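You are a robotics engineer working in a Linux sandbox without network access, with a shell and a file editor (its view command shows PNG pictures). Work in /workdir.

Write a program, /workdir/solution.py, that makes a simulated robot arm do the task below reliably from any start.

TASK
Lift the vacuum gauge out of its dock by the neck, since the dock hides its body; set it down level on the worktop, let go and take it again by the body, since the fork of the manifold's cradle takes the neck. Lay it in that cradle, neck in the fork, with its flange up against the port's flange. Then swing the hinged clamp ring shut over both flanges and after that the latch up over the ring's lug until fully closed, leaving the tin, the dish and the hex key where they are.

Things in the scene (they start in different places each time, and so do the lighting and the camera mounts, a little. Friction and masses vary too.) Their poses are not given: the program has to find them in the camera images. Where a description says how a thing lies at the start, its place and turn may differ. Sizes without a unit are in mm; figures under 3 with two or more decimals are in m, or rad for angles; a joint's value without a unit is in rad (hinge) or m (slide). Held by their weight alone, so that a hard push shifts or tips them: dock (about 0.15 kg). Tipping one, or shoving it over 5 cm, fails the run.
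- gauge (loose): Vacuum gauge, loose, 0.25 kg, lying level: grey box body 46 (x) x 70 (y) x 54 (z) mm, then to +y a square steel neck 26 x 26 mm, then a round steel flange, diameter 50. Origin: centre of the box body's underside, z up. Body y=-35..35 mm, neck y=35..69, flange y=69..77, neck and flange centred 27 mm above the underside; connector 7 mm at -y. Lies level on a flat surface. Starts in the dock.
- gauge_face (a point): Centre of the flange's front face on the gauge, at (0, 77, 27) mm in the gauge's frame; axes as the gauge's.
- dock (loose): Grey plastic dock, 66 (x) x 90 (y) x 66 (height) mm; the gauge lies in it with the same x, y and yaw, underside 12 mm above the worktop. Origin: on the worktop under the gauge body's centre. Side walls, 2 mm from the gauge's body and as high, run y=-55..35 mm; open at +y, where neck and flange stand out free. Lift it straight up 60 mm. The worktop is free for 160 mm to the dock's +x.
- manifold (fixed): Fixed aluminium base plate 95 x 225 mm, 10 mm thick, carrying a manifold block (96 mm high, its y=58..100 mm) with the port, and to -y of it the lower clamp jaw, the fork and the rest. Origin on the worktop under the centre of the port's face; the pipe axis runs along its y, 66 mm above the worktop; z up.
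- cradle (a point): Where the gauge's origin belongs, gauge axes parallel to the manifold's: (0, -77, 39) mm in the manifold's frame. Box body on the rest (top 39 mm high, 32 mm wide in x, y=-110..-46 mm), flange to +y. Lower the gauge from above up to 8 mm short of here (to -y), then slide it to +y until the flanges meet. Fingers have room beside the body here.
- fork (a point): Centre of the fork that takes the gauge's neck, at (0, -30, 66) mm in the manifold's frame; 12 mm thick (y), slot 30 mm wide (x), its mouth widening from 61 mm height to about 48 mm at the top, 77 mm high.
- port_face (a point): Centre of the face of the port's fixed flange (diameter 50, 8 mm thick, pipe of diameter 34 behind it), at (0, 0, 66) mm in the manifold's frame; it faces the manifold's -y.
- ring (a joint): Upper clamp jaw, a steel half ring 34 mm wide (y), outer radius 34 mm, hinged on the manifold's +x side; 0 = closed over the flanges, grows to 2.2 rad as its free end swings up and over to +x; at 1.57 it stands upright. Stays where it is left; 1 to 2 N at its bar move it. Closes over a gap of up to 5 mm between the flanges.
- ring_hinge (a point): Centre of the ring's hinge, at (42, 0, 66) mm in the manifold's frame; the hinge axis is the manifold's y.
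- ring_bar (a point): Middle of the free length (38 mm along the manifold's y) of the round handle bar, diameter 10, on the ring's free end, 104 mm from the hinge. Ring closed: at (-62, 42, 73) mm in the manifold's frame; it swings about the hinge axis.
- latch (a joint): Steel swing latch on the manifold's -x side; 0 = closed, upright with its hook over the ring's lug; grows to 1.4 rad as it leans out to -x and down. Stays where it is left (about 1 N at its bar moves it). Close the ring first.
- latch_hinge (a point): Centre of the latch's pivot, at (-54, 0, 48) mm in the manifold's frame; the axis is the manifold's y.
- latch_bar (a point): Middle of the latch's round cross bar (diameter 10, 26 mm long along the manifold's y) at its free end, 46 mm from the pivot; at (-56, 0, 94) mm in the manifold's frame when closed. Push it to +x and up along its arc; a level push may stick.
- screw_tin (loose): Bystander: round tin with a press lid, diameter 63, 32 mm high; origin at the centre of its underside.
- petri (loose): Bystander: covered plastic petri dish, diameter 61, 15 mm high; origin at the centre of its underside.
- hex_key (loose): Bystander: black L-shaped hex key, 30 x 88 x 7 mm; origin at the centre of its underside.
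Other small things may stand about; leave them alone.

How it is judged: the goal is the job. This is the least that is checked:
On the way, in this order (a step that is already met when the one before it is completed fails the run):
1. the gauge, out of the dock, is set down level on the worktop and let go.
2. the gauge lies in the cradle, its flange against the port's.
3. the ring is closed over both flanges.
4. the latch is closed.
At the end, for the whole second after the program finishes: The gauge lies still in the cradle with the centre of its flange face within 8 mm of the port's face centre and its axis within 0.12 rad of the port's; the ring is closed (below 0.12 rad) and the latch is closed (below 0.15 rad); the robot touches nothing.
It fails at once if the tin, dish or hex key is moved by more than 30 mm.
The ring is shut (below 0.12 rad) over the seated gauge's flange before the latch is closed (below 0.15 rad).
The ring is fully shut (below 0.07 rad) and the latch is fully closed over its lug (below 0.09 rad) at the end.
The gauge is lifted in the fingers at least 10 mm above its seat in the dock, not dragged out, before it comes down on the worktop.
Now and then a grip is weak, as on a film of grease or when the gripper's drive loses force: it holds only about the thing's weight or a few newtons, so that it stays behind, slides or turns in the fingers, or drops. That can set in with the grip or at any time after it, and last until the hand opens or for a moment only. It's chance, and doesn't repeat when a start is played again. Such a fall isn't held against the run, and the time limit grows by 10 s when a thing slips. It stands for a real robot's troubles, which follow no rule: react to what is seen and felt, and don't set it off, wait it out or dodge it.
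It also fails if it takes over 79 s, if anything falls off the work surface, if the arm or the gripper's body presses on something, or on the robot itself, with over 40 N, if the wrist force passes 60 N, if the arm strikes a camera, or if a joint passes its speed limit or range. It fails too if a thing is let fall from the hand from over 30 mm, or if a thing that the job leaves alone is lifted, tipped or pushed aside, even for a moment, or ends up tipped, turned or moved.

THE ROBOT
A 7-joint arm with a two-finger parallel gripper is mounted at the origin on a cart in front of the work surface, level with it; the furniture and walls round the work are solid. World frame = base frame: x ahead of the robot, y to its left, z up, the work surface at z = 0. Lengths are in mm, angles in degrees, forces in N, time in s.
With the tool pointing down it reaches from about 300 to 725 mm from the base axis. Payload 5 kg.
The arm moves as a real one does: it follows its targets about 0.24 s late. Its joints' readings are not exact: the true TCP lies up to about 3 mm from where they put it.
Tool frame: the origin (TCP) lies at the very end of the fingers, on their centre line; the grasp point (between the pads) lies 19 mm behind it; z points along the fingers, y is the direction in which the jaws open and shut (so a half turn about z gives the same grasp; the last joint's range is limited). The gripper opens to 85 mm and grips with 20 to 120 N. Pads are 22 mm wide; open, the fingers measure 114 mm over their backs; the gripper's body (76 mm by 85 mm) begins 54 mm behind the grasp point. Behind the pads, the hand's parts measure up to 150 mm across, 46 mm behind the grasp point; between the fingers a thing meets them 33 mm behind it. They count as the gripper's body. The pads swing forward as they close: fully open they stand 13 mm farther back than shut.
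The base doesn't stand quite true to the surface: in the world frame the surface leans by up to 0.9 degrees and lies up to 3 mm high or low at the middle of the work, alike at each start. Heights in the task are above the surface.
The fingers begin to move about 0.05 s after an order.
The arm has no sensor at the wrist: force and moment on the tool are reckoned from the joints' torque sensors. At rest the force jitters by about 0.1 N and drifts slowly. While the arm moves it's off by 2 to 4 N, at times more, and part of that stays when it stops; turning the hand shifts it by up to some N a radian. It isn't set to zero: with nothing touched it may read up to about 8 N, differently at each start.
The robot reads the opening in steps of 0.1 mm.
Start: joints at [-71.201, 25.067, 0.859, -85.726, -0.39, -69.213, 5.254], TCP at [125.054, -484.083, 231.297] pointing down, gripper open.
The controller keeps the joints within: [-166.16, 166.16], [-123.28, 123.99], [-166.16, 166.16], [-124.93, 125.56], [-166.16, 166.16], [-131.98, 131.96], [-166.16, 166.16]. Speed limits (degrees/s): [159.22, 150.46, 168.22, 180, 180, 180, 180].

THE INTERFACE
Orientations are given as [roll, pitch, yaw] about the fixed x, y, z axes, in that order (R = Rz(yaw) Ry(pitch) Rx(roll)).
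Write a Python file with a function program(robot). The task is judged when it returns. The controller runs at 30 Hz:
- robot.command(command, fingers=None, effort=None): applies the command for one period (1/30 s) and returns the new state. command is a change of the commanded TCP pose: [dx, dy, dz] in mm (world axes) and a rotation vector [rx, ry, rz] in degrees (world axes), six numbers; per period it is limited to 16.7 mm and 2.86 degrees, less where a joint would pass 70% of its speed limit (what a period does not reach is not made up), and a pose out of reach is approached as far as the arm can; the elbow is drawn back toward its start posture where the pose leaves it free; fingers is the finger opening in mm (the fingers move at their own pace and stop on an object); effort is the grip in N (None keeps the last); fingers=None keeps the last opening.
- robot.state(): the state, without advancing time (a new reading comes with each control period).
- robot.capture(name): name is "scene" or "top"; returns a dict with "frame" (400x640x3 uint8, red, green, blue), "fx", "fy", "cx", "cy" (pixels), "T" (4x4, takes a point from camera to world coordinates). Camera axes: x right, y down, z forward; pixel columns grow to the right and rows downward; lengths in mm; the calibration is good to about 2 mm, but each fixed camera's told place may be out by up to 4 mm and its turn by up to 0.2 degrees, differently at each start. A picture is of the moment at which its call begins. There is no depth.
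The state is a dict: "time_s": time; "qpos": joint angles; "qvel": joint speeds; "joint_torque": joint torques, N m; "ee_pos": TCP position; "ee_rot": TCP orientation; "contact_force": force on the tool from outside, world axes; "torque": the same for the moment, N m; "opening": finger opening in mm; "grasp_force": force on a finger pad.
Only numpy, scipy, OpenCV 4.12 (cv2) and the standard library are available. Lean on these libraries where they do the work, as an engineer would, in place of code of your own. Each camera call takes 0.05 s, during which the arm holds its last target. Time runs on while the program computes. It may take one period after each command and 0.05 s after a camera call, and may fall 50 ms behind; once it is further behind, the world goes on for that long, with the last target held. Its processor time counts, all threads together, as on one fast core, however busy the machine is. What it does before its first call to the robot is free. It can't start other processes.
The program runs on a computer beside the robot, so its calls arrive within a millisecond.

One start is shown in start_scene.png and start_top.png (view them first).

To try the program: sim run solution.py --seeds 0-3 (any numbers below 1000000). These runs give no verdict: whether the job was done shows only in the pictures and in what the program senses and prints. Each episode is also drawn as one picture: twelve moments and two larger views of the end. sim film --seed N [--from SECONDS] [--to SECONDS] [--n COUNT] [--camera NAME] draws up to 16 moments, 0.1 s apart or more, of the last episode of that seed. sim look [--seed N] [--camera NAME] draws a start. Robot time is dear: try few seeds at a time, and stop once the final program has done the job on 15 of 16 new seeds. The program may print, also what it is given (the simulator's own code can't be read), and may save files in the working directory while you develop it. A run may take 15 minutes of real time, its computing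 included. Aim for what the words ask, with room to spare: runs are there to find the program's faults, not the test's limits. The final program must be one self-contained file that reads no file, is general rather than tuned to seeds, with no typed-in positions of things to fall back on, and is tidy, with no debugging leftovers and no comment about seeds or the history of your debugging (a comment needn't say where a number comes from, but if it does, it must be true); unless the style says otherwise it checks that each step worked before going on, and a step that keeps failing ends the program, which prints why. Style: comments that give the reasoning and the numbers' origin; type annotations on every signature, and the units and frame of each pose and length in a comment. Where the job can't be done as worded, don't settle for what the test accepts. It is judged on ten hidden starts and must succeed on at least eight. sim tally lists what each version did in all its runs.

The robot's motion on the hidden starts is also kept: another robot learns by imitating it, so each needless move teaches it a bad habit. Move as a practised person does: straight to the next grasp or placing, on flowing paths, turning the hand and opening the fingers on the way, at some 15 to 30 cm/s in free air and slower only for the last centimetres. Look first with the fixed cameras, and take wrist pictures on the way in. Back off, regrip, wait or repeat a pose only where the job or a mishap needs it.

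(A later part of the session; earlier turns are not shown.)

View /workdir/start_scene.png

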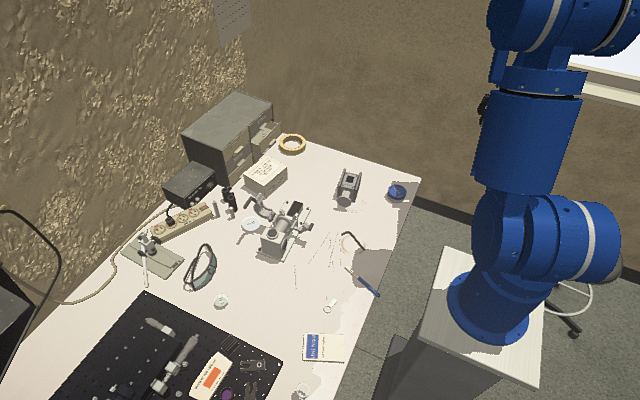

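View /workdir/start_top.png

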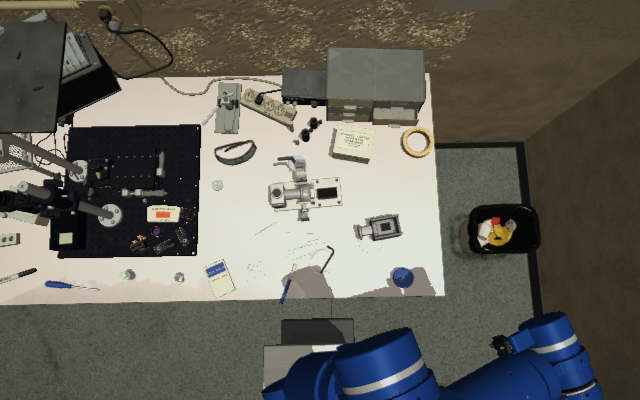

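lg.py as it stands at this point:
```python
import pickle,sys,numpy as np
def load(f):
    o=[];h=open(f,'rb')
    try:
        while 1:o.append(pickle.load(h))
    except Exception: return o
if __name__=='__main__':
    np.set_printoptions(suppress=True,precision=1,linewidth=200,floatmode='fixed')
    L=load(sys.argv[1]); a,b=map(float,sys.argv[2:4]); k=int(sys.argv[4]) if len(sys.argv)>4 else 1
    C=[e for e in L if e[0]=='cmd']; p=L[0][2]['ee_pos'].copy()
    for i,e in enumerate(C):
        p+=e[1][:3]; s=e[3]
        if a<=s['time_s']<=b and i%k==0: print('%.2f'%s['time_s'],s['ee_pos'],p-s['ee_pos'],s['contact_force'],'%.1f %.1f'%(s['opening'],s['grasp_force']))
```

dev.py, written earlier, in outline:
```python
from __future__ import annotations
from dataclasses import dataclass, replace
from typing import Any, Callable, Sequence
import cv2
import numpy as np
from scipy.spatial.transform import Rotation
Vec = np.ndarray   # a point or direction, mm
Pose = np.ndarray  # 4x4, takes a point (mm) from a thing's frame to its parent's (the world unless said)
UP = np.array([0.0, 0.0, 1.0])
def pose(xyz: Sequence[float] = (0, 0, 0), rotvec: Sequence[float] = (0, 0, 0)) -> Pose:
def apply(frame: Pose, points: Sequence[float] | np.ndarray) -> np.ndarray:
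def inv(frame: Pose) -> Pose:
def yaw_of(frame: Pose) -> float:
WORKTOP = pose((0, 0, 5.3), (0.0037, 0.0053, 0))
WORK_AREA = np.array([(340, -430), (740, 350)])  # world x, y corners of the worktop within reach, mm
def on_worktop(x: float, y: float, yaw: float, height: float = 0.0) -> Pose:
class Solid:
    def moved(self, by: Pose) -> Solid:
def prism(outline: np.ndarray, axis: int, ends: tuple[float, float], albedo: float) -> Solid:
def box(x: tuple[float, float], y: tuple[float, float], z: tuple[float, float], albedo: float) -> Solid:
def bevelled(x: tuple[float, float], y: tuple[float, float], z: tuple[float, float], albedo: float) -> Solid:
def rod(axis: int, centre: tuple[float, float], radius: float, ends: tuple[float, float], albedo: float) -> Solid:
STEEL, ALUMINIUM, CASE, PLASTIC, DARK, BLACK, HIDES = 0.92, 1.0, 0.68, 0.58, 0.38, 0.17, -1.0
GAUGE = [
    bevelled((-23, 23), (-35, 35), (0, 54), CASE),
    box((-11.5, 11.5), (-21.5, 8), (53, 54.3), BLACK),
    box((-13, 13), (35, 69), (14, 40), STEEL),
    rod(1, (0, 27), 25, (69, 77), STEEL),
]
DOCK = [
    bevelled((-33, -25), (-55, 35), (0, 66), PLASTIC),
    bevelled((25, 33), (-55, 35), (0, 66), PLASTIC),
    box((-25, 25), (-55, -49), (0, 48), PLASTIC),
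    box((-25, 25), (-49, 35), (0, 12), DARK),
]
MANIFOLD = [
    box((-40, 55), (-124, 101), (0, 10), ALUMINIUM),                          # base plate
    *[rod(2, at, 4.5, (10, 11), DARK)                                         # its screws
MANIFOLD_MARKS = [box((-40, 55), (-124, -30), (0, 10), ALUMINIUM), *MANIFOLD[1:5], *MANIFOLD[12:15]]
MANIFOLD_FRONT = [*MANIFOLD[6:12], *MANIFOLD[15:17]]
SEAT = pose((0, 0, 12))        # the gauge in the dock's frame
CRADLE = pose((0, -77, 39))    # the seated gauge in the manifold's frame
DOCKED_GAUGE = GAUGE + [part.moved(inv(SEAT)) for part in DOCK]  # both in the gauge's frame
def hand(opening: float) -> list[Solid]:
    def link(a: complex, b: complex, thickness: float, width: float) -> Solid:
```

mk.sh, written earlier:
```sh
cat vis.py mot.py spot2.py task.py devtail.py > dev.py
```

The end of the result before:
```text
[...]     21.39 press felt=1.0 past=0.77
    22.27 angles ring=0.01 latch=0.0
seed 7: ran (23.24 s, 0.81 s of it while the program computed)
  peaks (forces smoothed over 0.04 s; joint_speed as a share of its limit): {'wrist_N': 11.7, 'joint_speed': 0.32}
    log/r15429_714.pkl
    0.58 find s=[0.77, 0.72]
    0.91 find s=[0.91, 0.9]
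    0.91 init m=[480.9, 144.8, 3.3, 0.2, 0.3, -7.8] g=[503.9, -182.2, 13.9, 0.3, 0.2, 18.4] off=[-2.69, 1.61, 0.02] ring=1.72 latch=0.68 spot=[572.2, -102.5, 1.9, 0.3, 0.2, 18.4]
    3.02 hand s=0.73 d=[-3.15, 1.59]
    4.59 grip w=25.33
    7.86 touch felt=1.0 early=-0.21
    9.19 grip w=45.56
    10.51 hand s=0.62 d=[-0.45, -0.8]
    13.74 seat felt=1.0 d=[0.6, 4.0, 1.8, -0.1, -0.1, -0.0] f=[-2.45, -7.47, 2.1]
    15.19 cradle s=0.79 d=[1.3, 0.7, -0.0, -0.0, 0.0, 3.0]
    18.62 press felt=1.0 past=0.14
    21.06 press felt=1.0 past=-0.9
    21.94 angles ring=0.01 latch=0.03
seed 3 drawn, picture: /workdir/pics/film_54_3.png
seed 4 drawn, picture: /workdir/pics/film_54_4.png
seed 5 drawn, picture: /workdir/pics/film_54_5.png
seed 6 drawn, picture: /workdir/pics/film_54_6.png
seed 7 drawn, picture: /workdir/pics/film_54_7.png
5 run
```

```bash
cd /workdir; python3 lg.py log/r15404_362.pkl 9 10.2 1
cat > inj.py <<'E'


INJ = @@
class _Inj(_Rob):
    fired = None
    def command(s, c, fingers=None, effort=None):
        st = s.r.state()
        if fingers is not None: s.f = fingers
        phase, delay, width, dur = s.plan
        if s.fired is None and abs(st['opening'] - phase) < 2 and st['grasp_force'] > 20: s.fired = st['time_s'] + delay
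        if s.fired is not None and s.fired <= st['time_s'] < s.fired + dur:
            if not hasattr(s, 'w'): s.w = st['opening']; print('inject', round(st['time_s'], 2), st['ee_pos'].round())
            fingers = max(s.w + width, s.f)
        elif hasattr(s, 'w') and fingers is None: fingers = s.f
        return _Rob.command(s, c, fingers, effort)
def program(robot):
    global _log, _R
    name = 'log/i%d_%d.pkl' % (_t.time() % 1e5, np.random.default_rng().integers(1000)); _log = open(name, 'wb')
    _R = _Inj(robot); _R.plan = INJ[np.random.default_rng().integers(len(INJ))]; print(name, _R.plan); _program(_R)
E
cat > ri.sh <<'E'
sh mk.sh; (cat dev.py; sed "s/@@/$1/" inj.py) > devi.py; sim run devi.py --seeds $2 --film | grep -v "^ *printed\| find \| hand s\| init \| grip w\|drawn"
E
sh ri.sh "[(26,0.75,1.0,0.5),(26,1.1,1.0,0.5),(26,1.5,1.0,0.5),(46,0.7,1.0,0.5),(46,1.1,1.0,0.5),(46,1.6,1.0,0.5)]" 14-21
```

```text
9.00 [ 592.5 -210.9   23.3] [ 0.7  1.1 -0.9] [-2.2 -1.2 -0.8] 48.4 0.0
9.03 [ 592.9 -210.6   23.5] [ 0.2  0.8 -1.1] [ 0.6 -2.2  0.1] 45.4 41.5
9.07 [ 593.2 -210.4   23.5] [-0.0  0.6 -1.1] [-2.4 -1.9  1.4] 45.4 41.8
9.10 [ 593.4 -210.1   23.5] [-0.3  0.3 -1.1] [-2.1 -1.6  0.7] 45.4 41.7
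9.13 [ 593.5 -209.9   23.5] [-0.4  0.2 -0.6] [-2.9 -2.3  2.9] 45.4 42.0
9.17 [ 593.6 -209.8   23.5] [-0.5  0.1  0.7] [-3.0 -2.2  3.9] 45.4 42.0
9.20 [ 593.6 -209.8   23.5] [-0.5  0.1  2.9] [-3.0 -1.7  4.4] 45.4 42.1
9.23 [ 593.6 -209.9   23.5] [-0.5  0.1  6.0] [-1.8  0.5  3.0] 45.4 42.1
9.27 [ 593.4 -209.9   23.5] [-0.3  0.1 10.0] [-0.7 -1.3  3.1] 45.4 42.1
9.30 [ 592.7 -209.8   23.4] [ 0.4  0.0 15.0] [-1.5 -1.5 -0.2] 45.8 16.5
9.33 [ 591.8 -209.7   23.5] [ 1.3 -0.1 15.4] [-2.0 -1.0 -0.5] 45.8 13.1
9.37 [ 591.0 -209.6   23.9] [ 2.1 -0.2 16.3] [-2.8 -0.9 -1.5] 45.8 12.0
9.40 [ 590.6 -209.6   24.8] [ 2.6 -0.2 17.6] [-2.8 -0.4 -1.5] 45.8 11.6
9.43 [ 590.5 -209.7   26.3] [ 2.6 -0.1 19.2] [-3.1 -0.2 -1.2] 45.8 11.0
9.47 [ 590.6 -209.9   28.4] [ 2.5  0.1 21.1] [-2.7 -1.0 -0.8] 45.8 10.2
9.50 [ 590.8 -210.1   31.0] [ 2.3  0.4 23.4] [-3.2 -0.3 -0.8] 45.8 9.4
9.53 [ 591.1 -210.4   34.0] [ 2.0  0.6 26.2] [-3.0  0.1 -0.1] 45.8 8.5
9.57 [ 591.4 -210.6   37.3] [ 1.7  0.9 29.5] [-2.7 -1.2 -0.5] 45.8 7.6
9.60 [ 591.7 -210.9   41.0] [ 1.5  1.1 33.4] [-2.4 -0.7 -0.6] 45.8 6.6
9.63 [ 591.8 -211.1   45.2] [ 1.2  1.7 37.7] [-1.3 -1.0 -1.2] 45.7 8.8
9.67 [ 592.0 -210.9   49.7] [ 0.7  2.7 41.2] [-0.4  0.9 -1.3] 45.6 10.6
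9.70 [ 592.1 -210.7   54.7] [-0.1  4.3 43.2] [-1.5 -0.2 -1.3] 43.5 0.0
9.73 [ 592.3 -210.6   60.4] [-1.0  6.6 43.7] [-2.2 -0.5 -2.8] 38.5 0.0
9.77 [ 592.5 -210.4   66.4] [-0.9  4.2 22.8] [-1.7  0.3 -1.8] 33.1 0.0
9.80 [ 592.8 -210.2   72.6] [-1.2  4.0 16.6] [-0.6 -0.9 -0.4] 27.9 0.0
9.83 [ 593.6 -210.1   78.3] [-1.9  3.9 10.9] [-0.3  0.0 -0.5] 26.5 0.0
9.87 [ 594.2 -210.0   83.0] [-2.6  3.8  6.2] [-1.3  0.1  0.7] 31.1 0.0
9.90 [ 594.5 -210.0   86.4] [-2.9  3.8  2.8] [-2.2  0.2  0.9] 36.0 0.0
9.93 [ 594.3 -209.9   88.5] [-2.7  3.7  0.7] [-2.3  1.1  0.9] 40.9 0.0
9.97 [ 594.0 -209.7   89.8] [-2.3  3.5 -0.6] [-1.2  0.5  0.4] 46.0 0.0
10.00 [ 593.5 -209.5   90.2] [-1.9  3.3 -1.0] [-1.8  0.7 -0.2] 50.8 0.0
10.03 [ 593.1 -209.3   90.1] [-1.5  3.1 -0.9] [-2.2  1.2 -1.2] 55.7 0.0
10.07 [ 592.8 -209.2   90.2] [-1.2  3.0 -0.9] [-2.1  1.1 -0.7] 60.7 0.0
10.10 [ 592.5 -209.1   90.1] [-0.9  2.8 -0.5] [-1.8  1.5 -0.9] 63.6 0.0
10.13 [ 592.3 -209.0   90.1] [-0.7  2.7  0.9] [-2.1  1.0 -0.8] 63.9 0.0
10.17 [ 592.2 -208.9   90.1] [-0.4  2.5  3.1] [-1.9  1.1 -0.4] 64.1 0.0
10.20 [ 591.9 -208.8   90.1] [-0.1  2.3  6.2] [-2.0  1.8 -0.5] 64.1 0.0
seed 14: ran (15.82 s, 0.73 s of it while the program computed)
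  peaks (forces smoothed over 0.04 s; joint_speed as a share of its limit): {'wrist_N': 15.4, 'joint_speed': 0.24}
    log/i15488_502.pkl (46, 1.1, 1.0, 0.5)
    7.98 touch felt=1.0 early=0.13
    inject 10.28 [601. -36. 128.]
    10.35 weak f=0.93 w=46.1
    the gauge slipped out of the fingers; trying again
    11.75 cradle s=0.16 d=[7.4, 0.8, 0.0, 0.0, -0.0, -1.5]
    11.75 expected s=0.12 d=[10.5, -10.9, -0.1, -0.0, 0.0, 2.8]
    Stopped: lost.
seed 15: ran (15.1 s, 0.77 s of it while the program computed)
  peaks (forces smoothed over 0.04 s; joint_speed as a share of its limit): {'wrist_N': 10.66, 'joint_speed': 0.22}
    log/i15488_175.pkl (46, 0.7, 1.0, 0.5)
    8.02 touch felt=1.0 early=0.03
    inject 9.92 [ 659. -121.   83.]
    9.98 weak f=4.08 w=46.1
    the gauge slipped out of the fingers; trying again
    11.37 cradle s=0.23 d=[7.5, -10.5, 0.0, 0.0, -0.0, -0.1]
    11.37 expected s=0.19 d=[-5.9, 26.9, -0.0, -0.0, 0.0, 3.2]
    Stopped: lost.
seed 16: ran (15.02 s, 0.73 s of it while the program computed)
  peaks (forces smoothed over 0.04 s; joint_speed as a share of its limit): {'wrist_N': 10.57, 'joint_speed': 0.24}
    log/i15488_790.pkl (46, 1.1, 1.0, 0.5)
    7.75 touch felt=1.0 early=0.16
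    9.65 weak f=28.46 w=45.56
    inject 10.15 [ 630. -186.  122.]
    the gauge slipped out of the fingers; trying again
    11.58 cradle s=0.06 d=[1.2, 16.1, -0.0, -0.0, 0.0, 3.5]
    11.58 expected s=0.27 d=[-7.8, 27.8, -0.1, 0.1, -0.1, -12.8]
    Stopped: lost.
seed 17: ran (10.92 s, 0.76 s of it while the program computed)
  peaks (forces smoothed over 0.04 s; joint_speed as a share of its limit): {'wrist_N': 5.81, 'joint_speed': 0.22}
    log/i15488_50.pkl (26, 1.1, 1.0, 0.5)
    inject 5.51 [453. -88. 122.]
    5.58 weak f=12.01 w=25.86
    the gauge slipped out of the fingers; trying again
    7.39 cradle s=0.18 d=[5.9, 0.3, -0.0, -0.0, 0.0, 5.1]
    7.39 expected s=0.48 d=[-0.7, 0.1, -0.0, -0.0, 0.0, 1.4]
    Stopped: lost.
seed 18: ran (22.14 s, 0.71 s of it while the program computed)
  peaks (forces smoothed over 0.04 s; joint_speed as a share of its limit): {'wrist_N': 27.68, 'joint_speed': 0.24}
    log/i15502_242.pkl (46, 0.7, 1.0, 0.5)
    7.86 touch felt=1.0 early=0.13
    inject 9.82 [ 519. -128.   84.]
    9.89 weak f=0.36 w=46.1
    the gauge slipped out of the fingers; trying again
    11.31 cradle s=0.22 d=[6.9, -6.6, -0.0, -0.0, 0.0, 1.2]
    11.31 expected s=0.82 d=[-7.5, -7.7, 0.0, -0.0, 0.1, 10.6]
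    the hand ran into something at [ 503. -134.   26.] mm; trying again
    17.56 touch felt=1.0 early=0.11
    18.81 cradle s=0.23 d=[6.3, 13.2, 0.0, -0.0, 0.0, 3.7]
    18.81 expected s=0.7 d=[0.1, -0.1, 0.0, -0.0, 0.0, 0.7]
    Stopped: lost.
seed 19: ran (10.64 s, 0.68 s of it while the program computed)
  peaks (forces smoothed over 0.04 s; joint_speed as a share of its limit): {'wrist_N': 11.02, 'joint_speed': 0.2}
    log/i15508_946.pkl (26, 0.75, 1.0, 0.5)
    inject 5.26 [ 577. -178.   86.]
    5.33 weak f=7.5 w=25.86
    the gauge slipped out of the fingers; trying again
    6.94 cradle s=0.34 d=[8.4, -5.2, -0.0, 0.0, -0.0, -0.5]
    6.94 expected s=0.56 d=[-0.6, 0.6, 0.0, -0.0, 0.0, 0.3]
    Stopped: lost.
seed 20: ran (15.36 s, 0.69 s of it while the program computed)
  peaks (forces smoothed over 0.04 s; joint_speed as a share of its limit): {'wrist_N': 11.83, 'joint_speed': 0.28}
    log/i15509_681.pkl (46, 0.7, 1.0, 0.5)
    8.04 touch felt=1.0 early=0.03
    inject 10.04 [625. -79.  83.]
    10.11 weak f=0.54 w=46.1
    the gauge slipped out of the fingers; trying again
    11.49 cradle s=0.17 d=[3.6, 15.2, -0.0, -0.0, 0.0, 2.2]
    11.49 expected s=0.19 d=[8.7, 3.3, 0.0, -0.0, 0.0, 0.4]
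    Stopped: lost.
seed 21: ran (26.02 s, 0.68 s of it while the program computed)
  peaks (forces smoothed over 0.04 s; joint_speed as a share of its limit): {'wrist_N': 22.28, 'joint_speed': 0.32}
    log/i15512_354.pkl (46, 1.6, 1.0, 0.5)
    8.10 touch felt=1.0 early=0.26
    inject 10.92 [554.  39. 130.]
    10.98 weak f=0.0 w=46.1
    the gauge slipped out of the fingers; trying again
    12.53 cradle s=0.81 d=[1.7, -5.2, 0.0, -0.0, 0.0, 1.4]
    15.78 seat felt=1.0 d=[0.7, 1.1, 2.3, -0.3, -0.0, -0.0] f=[1.75, -15.84, -25.09]
    17.27 cradle s=0.84 d=[0.4, 0.2, 0.0, -0.0, 0.0, 0.8]
    20.97 press felt=1.0 past=0.12
    23.83 press felt=1.0 past=0.77
    24.72 angles ring=-0.05 latch=0.08
8 run
```

```bash
cd /workdir; cat > last.py <<'E'
import sys; from lg import load; from dev import *
ims=[]
for f in sys.argv[1:]:
    L=load(f); caps=[e for e in L if e[0]=='cap']; T=[e for e in caps if e[1]=='top'][-1]; S=caps[-1]; g=[e for e in L if e[0]=='note' and e[2]=='init'][0][3]['spot']
    a=[]
    for c in(T,S):
        v=View(c[3]); u=v.pixels(apply(v.from_world,(570,g[1,3]+30,30))); a.append(cv2.resize(cv2.getRectSubPix(c[3]['frame'],(150,120),u)[...,::-1],None,fx=3,fy=3,interpolation=cv2.INTER_CUBIC))
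    im=np.vstack(a); cv2.putText(im,f[4:],(3,15),0,.5,(0,0,255)); ims.append(im)
ims+=[0*ims[0]]*(-len(ims)%4)
cv2.imwrite('v.png',np.vstack([np.hstack(ims[i:i+4]) for i in range(0,len(ims),4)]))
E
python3 last.py log/i15488_502.pkl log/i15488_175.pkl log/i15488_790.pkl log/i15488_50.pkl log/i15502_242.pkl log/i15508_946.pkl log/i15509_681.pkl log/r15404_362.pkl; python3 lg.py log/i15502_242.pkl 11.3 13.8 2; python3 lg.py log/i15488_790.pkl 9 10.3 1
```

View /workdir/v.png

```text
11.34 [596.9 -35.5 145.4] [-0.2 -2.5  4.6] [-0.4 -0.9  0.1] 64.1 0.0
11.41 [597.2 -35.4 148.0] [-2.7 -5.0  1.9] [-1.1 -1.0 -0.3] 69.3 0.0
11.47 [597.5 -35.9 149.6] [-7.3 -9.6  0.2] [-1.2  0.1 -0.2] 69.9 0.0
11.54 [597.7 -37.6 151.0] [-14.0 -15.3  -1.3] [-1.1 -0.9 -0.4] 69.9 0.0
11.61 [595.1 -40.9 151.5] [-19.9 -22.0  -2.0] [-0.8 -1.3  1.5] 69.9 0.0
11.68 [589.1 -45.9 150.7] [-24.6 -29.2  -1.5] [-1.2 -0.8  1.8] 69.9 0.0
11.74 [582.9 -52.6 150.0] [-29.2 -35.1  -1.0] [ 0.1 -0.9 -0.6] 69.9 0.0
11.81 [575.6 -61.1 149.8] [-32.8 -39.2  -2.5] [-0.9 -1.4 -0.3] 69.9 0.0
11.88 [567.6 -70.9 149.9] [-34.3 -40.4  -7.1] [-0.8 -1.0 -0.1] 69.9 0.0
11.99 [552.3 -88.6 148.1] [-28.5 -33.5 -14.1] [-1.4 -3.1  0.2] 69.9 0.0
12.06 [544.2 -98.7 146.0] [-28.2 -32.0 -26.3] [-2.5 -2.1 -0.3] 69.9 0.0
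12.12 [ 537.5 -107.9  141.7] [-25.1 -26.8 -36.3] [-0.1 -2.0  1.1] 69.9 0.0
12.19 [ 531.1 -116.1  134.4] [-20.2 -20.3 -42.0] [-0.3 -2.6 -0.8] 69.9 0.0
12.26 [ 525.7 -122.9  126.6] [-15.3 -14.1 -47.5] [ 0.1 -3.2 -1.2] 69.9 0.0
12.32 [ 522.2 -128.1  117.4] [-11.8  -9.0 -51.7] [-2.2 -1.2  0.3] 69.9 0.0
12.39 [ 520.0 -131.3  106.3] [ -9.5  -5.7 -51.9] [-2.7 -1.3  1.7] 69.9 0.0
12.46 [ 518.3 -133.1   93.6] [ -7.9  -3.9 -47.1] [-1.9 -0.3  1.9] 69.9 0.0
12.53 [ 516.8 -133.8   81.0] [ -6.4  -3.2 -41.1] [-1.7 -0.2  0.6] 69.9 0.0
12.59 [ 515.6 -134.1   69.6] [ -5.2  -2.9 -36.5] [-2.0 -0.1 -0.9] 69.9 0.0
12.66 [ 515.0 -134.5   60.0] [ -4.5  -2.5 -33.4] [-2.0 -0.7 -2.5] 69.9 0.0
12.72 [ 515.0 -135.3   51.5] [ -4.6  -1.7 -28.8] [-0.9 -1.7 -0.7] 69.9 0.0
12.79 [ 514.1 -136.4   43.3] [ -3.7  -0.6 -21.2] [-1.1 -3.4 -0.8] 69.9 0.0
12.86 [ 512.3 -137.9   36.0] [ -1.9   0.9 -13.9] [-0.3 -3.1 -0.3] 69.9 0.0
12.93 [ 510.7 -139.0   30.5] [-0.3  2.0 -8.4] [ 0.5 -3.4  0.2] 69.9 0.0
12.99 [ 510.0 -139.3   27.1] [ 0.4  2.3 -5.0] [-0.0 -3.3  1.6] 69.9 0.0
13.06 [ 510.2 -138.9   25.4] [ 0.2  1.9 -3.3] [ 0.2 -3.1  1.9] 69.9 0.0
13.12 [ 510.7 -138.3   24.7] [-0.3  1.3 -2.6] [-0.1 -3.0  1.7] 69.9 0.0
13.19 [ 511.1 -137.7   24.5] [-0.6  0.7 -2.3] [-0.3 -3.5  1.6] 68.6 0.0
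13.26 [ 511.1 -137.5   24.2] [-0.7  0.5 -2.1] [-0.6 -3.6  1.5] 59.5 0.0
13.32 [ 511.0 -137.4   23.8] [-0.6  0.4 -1.7] [-1.1 -3.5  1.4] 49.4 0.0
13.39 [ 511.0 -137.5   23.8] [-0.6  0.5 -1.7] [ 2.8  0.4 29.7] 45.6 39.7
13.46 [ 511.0 -137.5   23.8] [-0.6  0.5 -1.2] [ 2.5 -1.8 25.0] 45.6 39.2
13.53 [ 511.0 -137.5   23.8] [-0.6  0.5  2.3] [ 2.2 -2.9 20.8] 45.6 38.5
13.59 [ 510.8 -137.5   23.8] [-0.4  0.5  9.4] [ 1.6 -3.9 16.5] 45.6 38.4
13.66 [ 510.7 -137.5   23.9] [-0.3  0.5 20.0] [ 1.0 -4.3 13.8] 45.6 38.8
13.72 [ 509.2 -137.1   24.2] [ 1.2  0.1 33.9] [-1.1 -3.9 -2.2] 45.6 41.1
13.79 [ 504.8 -136.0   27.7] [ 4.6 -1.1 23.9] [-2.2 -2.4 -3.4] 45.6 41.1
9.02 [ 646.6 -196.6   22.9] [ 0.2 -0.7 -0.9] [1.1 0.9 1.8] 48.4 0.0
9.05 [ 646.9 -196.8   23.3] [-0.1 -0.5 -1.3] [3.4 0.1 1.3] 45.4 42.2
9.08 [ 647.0 -196.9   23.3] [-0.2 -0.4 -1.3] [ 1.0  0.5 -1.0] 45.4 42.1
9.12 [ 647.0 -197.0   23.3] [-0.3 -0.4 -1.2] [ 1.4  0.8 -2.1] 45.4 42.1
9.15 [ 647.0 -197.0   23.2] [-0.2 -0.3 -0.7] [ 0.5  2.6 10.1] 45.4 43.6
9.18 [ 647.0 -197.1   23.2] [-0.3 -0.3  0.6] [ 0.1  3.2 11.9] 45.4 43.8
9.22 [ 647.1 -197.1   23.2] [-0.3 -0.2  2.8] [0.9 2.1 4.8] 45.4 43.0
9.25 [ 647.1 -197.2   23.3] [-0.3 -0.2  5.9] [ 1.8  1.0 -0.2] 45.4 42.4
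9.28 [ 646.8 -197.2   23.3] [-0.1 -0.2  9.9] [ 2.1  0.6 -0.4] 45.4 42.3
9.32 [ 646.3 -197.2   23.3] [ 0.4 -0.2 14.7] [ 2.0  0.6 -0.3] 45.4 42.3
9.35 [ 645.6 -197.1   23.4] [ 1.1 -0.2 20.4] [ 2.0  0.9 -1.1] 45.4 42.2
9.38 [ 644.8 -197.1   23.7] [ 2.0 -0.3 26.8] [ 1.6  0.9 -1.7] 45.4 42.1
9.42 [ 643.8 -197.0   24.1] [ 2.9 -0.4 33.9] [ 1.8  1.0 -2.8] 45.4 42.1
9.45 [ 643.0 -196.9   25.5] [ 3.8 -0.4 41.0] [ 1.3  1.0 -3.2] 45.4 42.1
9.48 [ 642.5 -196.9   28.1] [ 4.3 -0.4 47.4] [ 0.7  0.4 -3.4] 45.4 42.1
9.52 [ 642.3 -197.1   32.1] [ 4.1 -0.1 52.1] [ 0.1  0.4 -4.2] 45.4 42.1
9.55 [ 642.4 -197.3   37.6] [ 2.9  0.7 54.5] [ 0.8 -0.9 -4.0] 45.4 42.1
9.58 [ 643.0 -197.7   44.4] [ 1.0  1.9 54.6] [ 0.1  0.4 -2.3] 45.4 40.5
9.62 [ 643.7 -198.1   51.9] [-1.6  3.4 53.0] [ 0.0  0.2 -2.4] 45.4 39.4
9.65 [ 644.3 -198.6   59.8] [-4.6  5.1 50.4] [-0.3 -0.2 -2.1] 45.6 28.5
9.68 [ 644.8 -198.8   67.6] [-4.9  5.3 42.9] [ 0.7 -0.6 -0.6] 45.3 50.4
9.72 [ 644.8 -198.7   75.1] [-4.5  4.9 36.6] [ 0.5  0.1 -1.2] 45.3 50.4
9.75 [ 644.5 -198.3   82.0] [-3.7  4.3 31.8] [ 1.6 -0.5 -1.1] 45.3 50.4
9.78 [ 644.0 -197.7   88.3] [-3.2  3.7 28.1] [ 1.8  0.7 -0.3] 45.3 50.4
9.82 [ 643.4 -197.3   93.9] [-3.2  3.6 24.8] [ 0.9 -0.7 -0.4] 45.3 50.4
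9.85 [ 642.8 -197.0   98.9] [-3.9  4.0 22.0] [ 1.0 -0.7 -0.2] 45.3 50.4
9.88 [ 642.3 -196.8  103.1] [-5.6  5.0 19.8] [ 0.5 -1.0  1.4] 45.3 50.4
9.92 [ 641.9 -196.5  106.7] [-8.2  6.3 17.9] [ 1.1 -0.7  0.6] 45.3 50.4
9.95 [ 641.5 -196.0  109.7] [-11.5   7.9  16.4] [ 1.3 -0.6 -0.3] 45.3 50.4
9.98 [ 641.4 -195.3  112.5] [-15.8   9.6  14.7] [ 1.3 -1.1 -1.2] 45.3 50.4
10.02 [ 641.8 -194.2  115.2] [-21.2  11.3  12.7] [ 2.3 -0.4  0.3] 45.3 50.4
10.05 [ 641.2 -192.6  117.6] [-26.4  12.9  10.9] [ 3.0 -0.7 -1.0] 45.3 50.4
10.08 [ 638.7 -190.7  119.4] [-30.2  14.4   9.3] [ 3.4  0.3 -1.1] 45.3 50.4
10.12 [ 634.3 -188.4  120.8] [-32.2  15.7   8.1] [ 1.7  0.6 -0.9] 45.3 50.4
10.15 [ 629.6 -186.2  121.9] [-33.9  17.0   7.0] [ 2.0  0.4 -2.4] 45.3 50.4
10.18 [ 625.3 -184.0  122.9] [-36.0  18.4   6.1] [ 2.2 -0.4 -2.9] 45.3 50.4
10.22 [ 620.8 -181.7  123.9] [-37.9  19.6   5.1] [ 1.8 -0.4 -4.1] 46.0 4.4
10.25 [ 615.9 -179.2  125.0] [-39.4  20.6   4.1] [ 1.9 -0.9 -1.1] 46.2 0.2
10.28 [ 610.7 -176.5  126.0] [-40.6  21.5   3.2] [ 1.2 -0.6  0.1] 46.2 0.0
```

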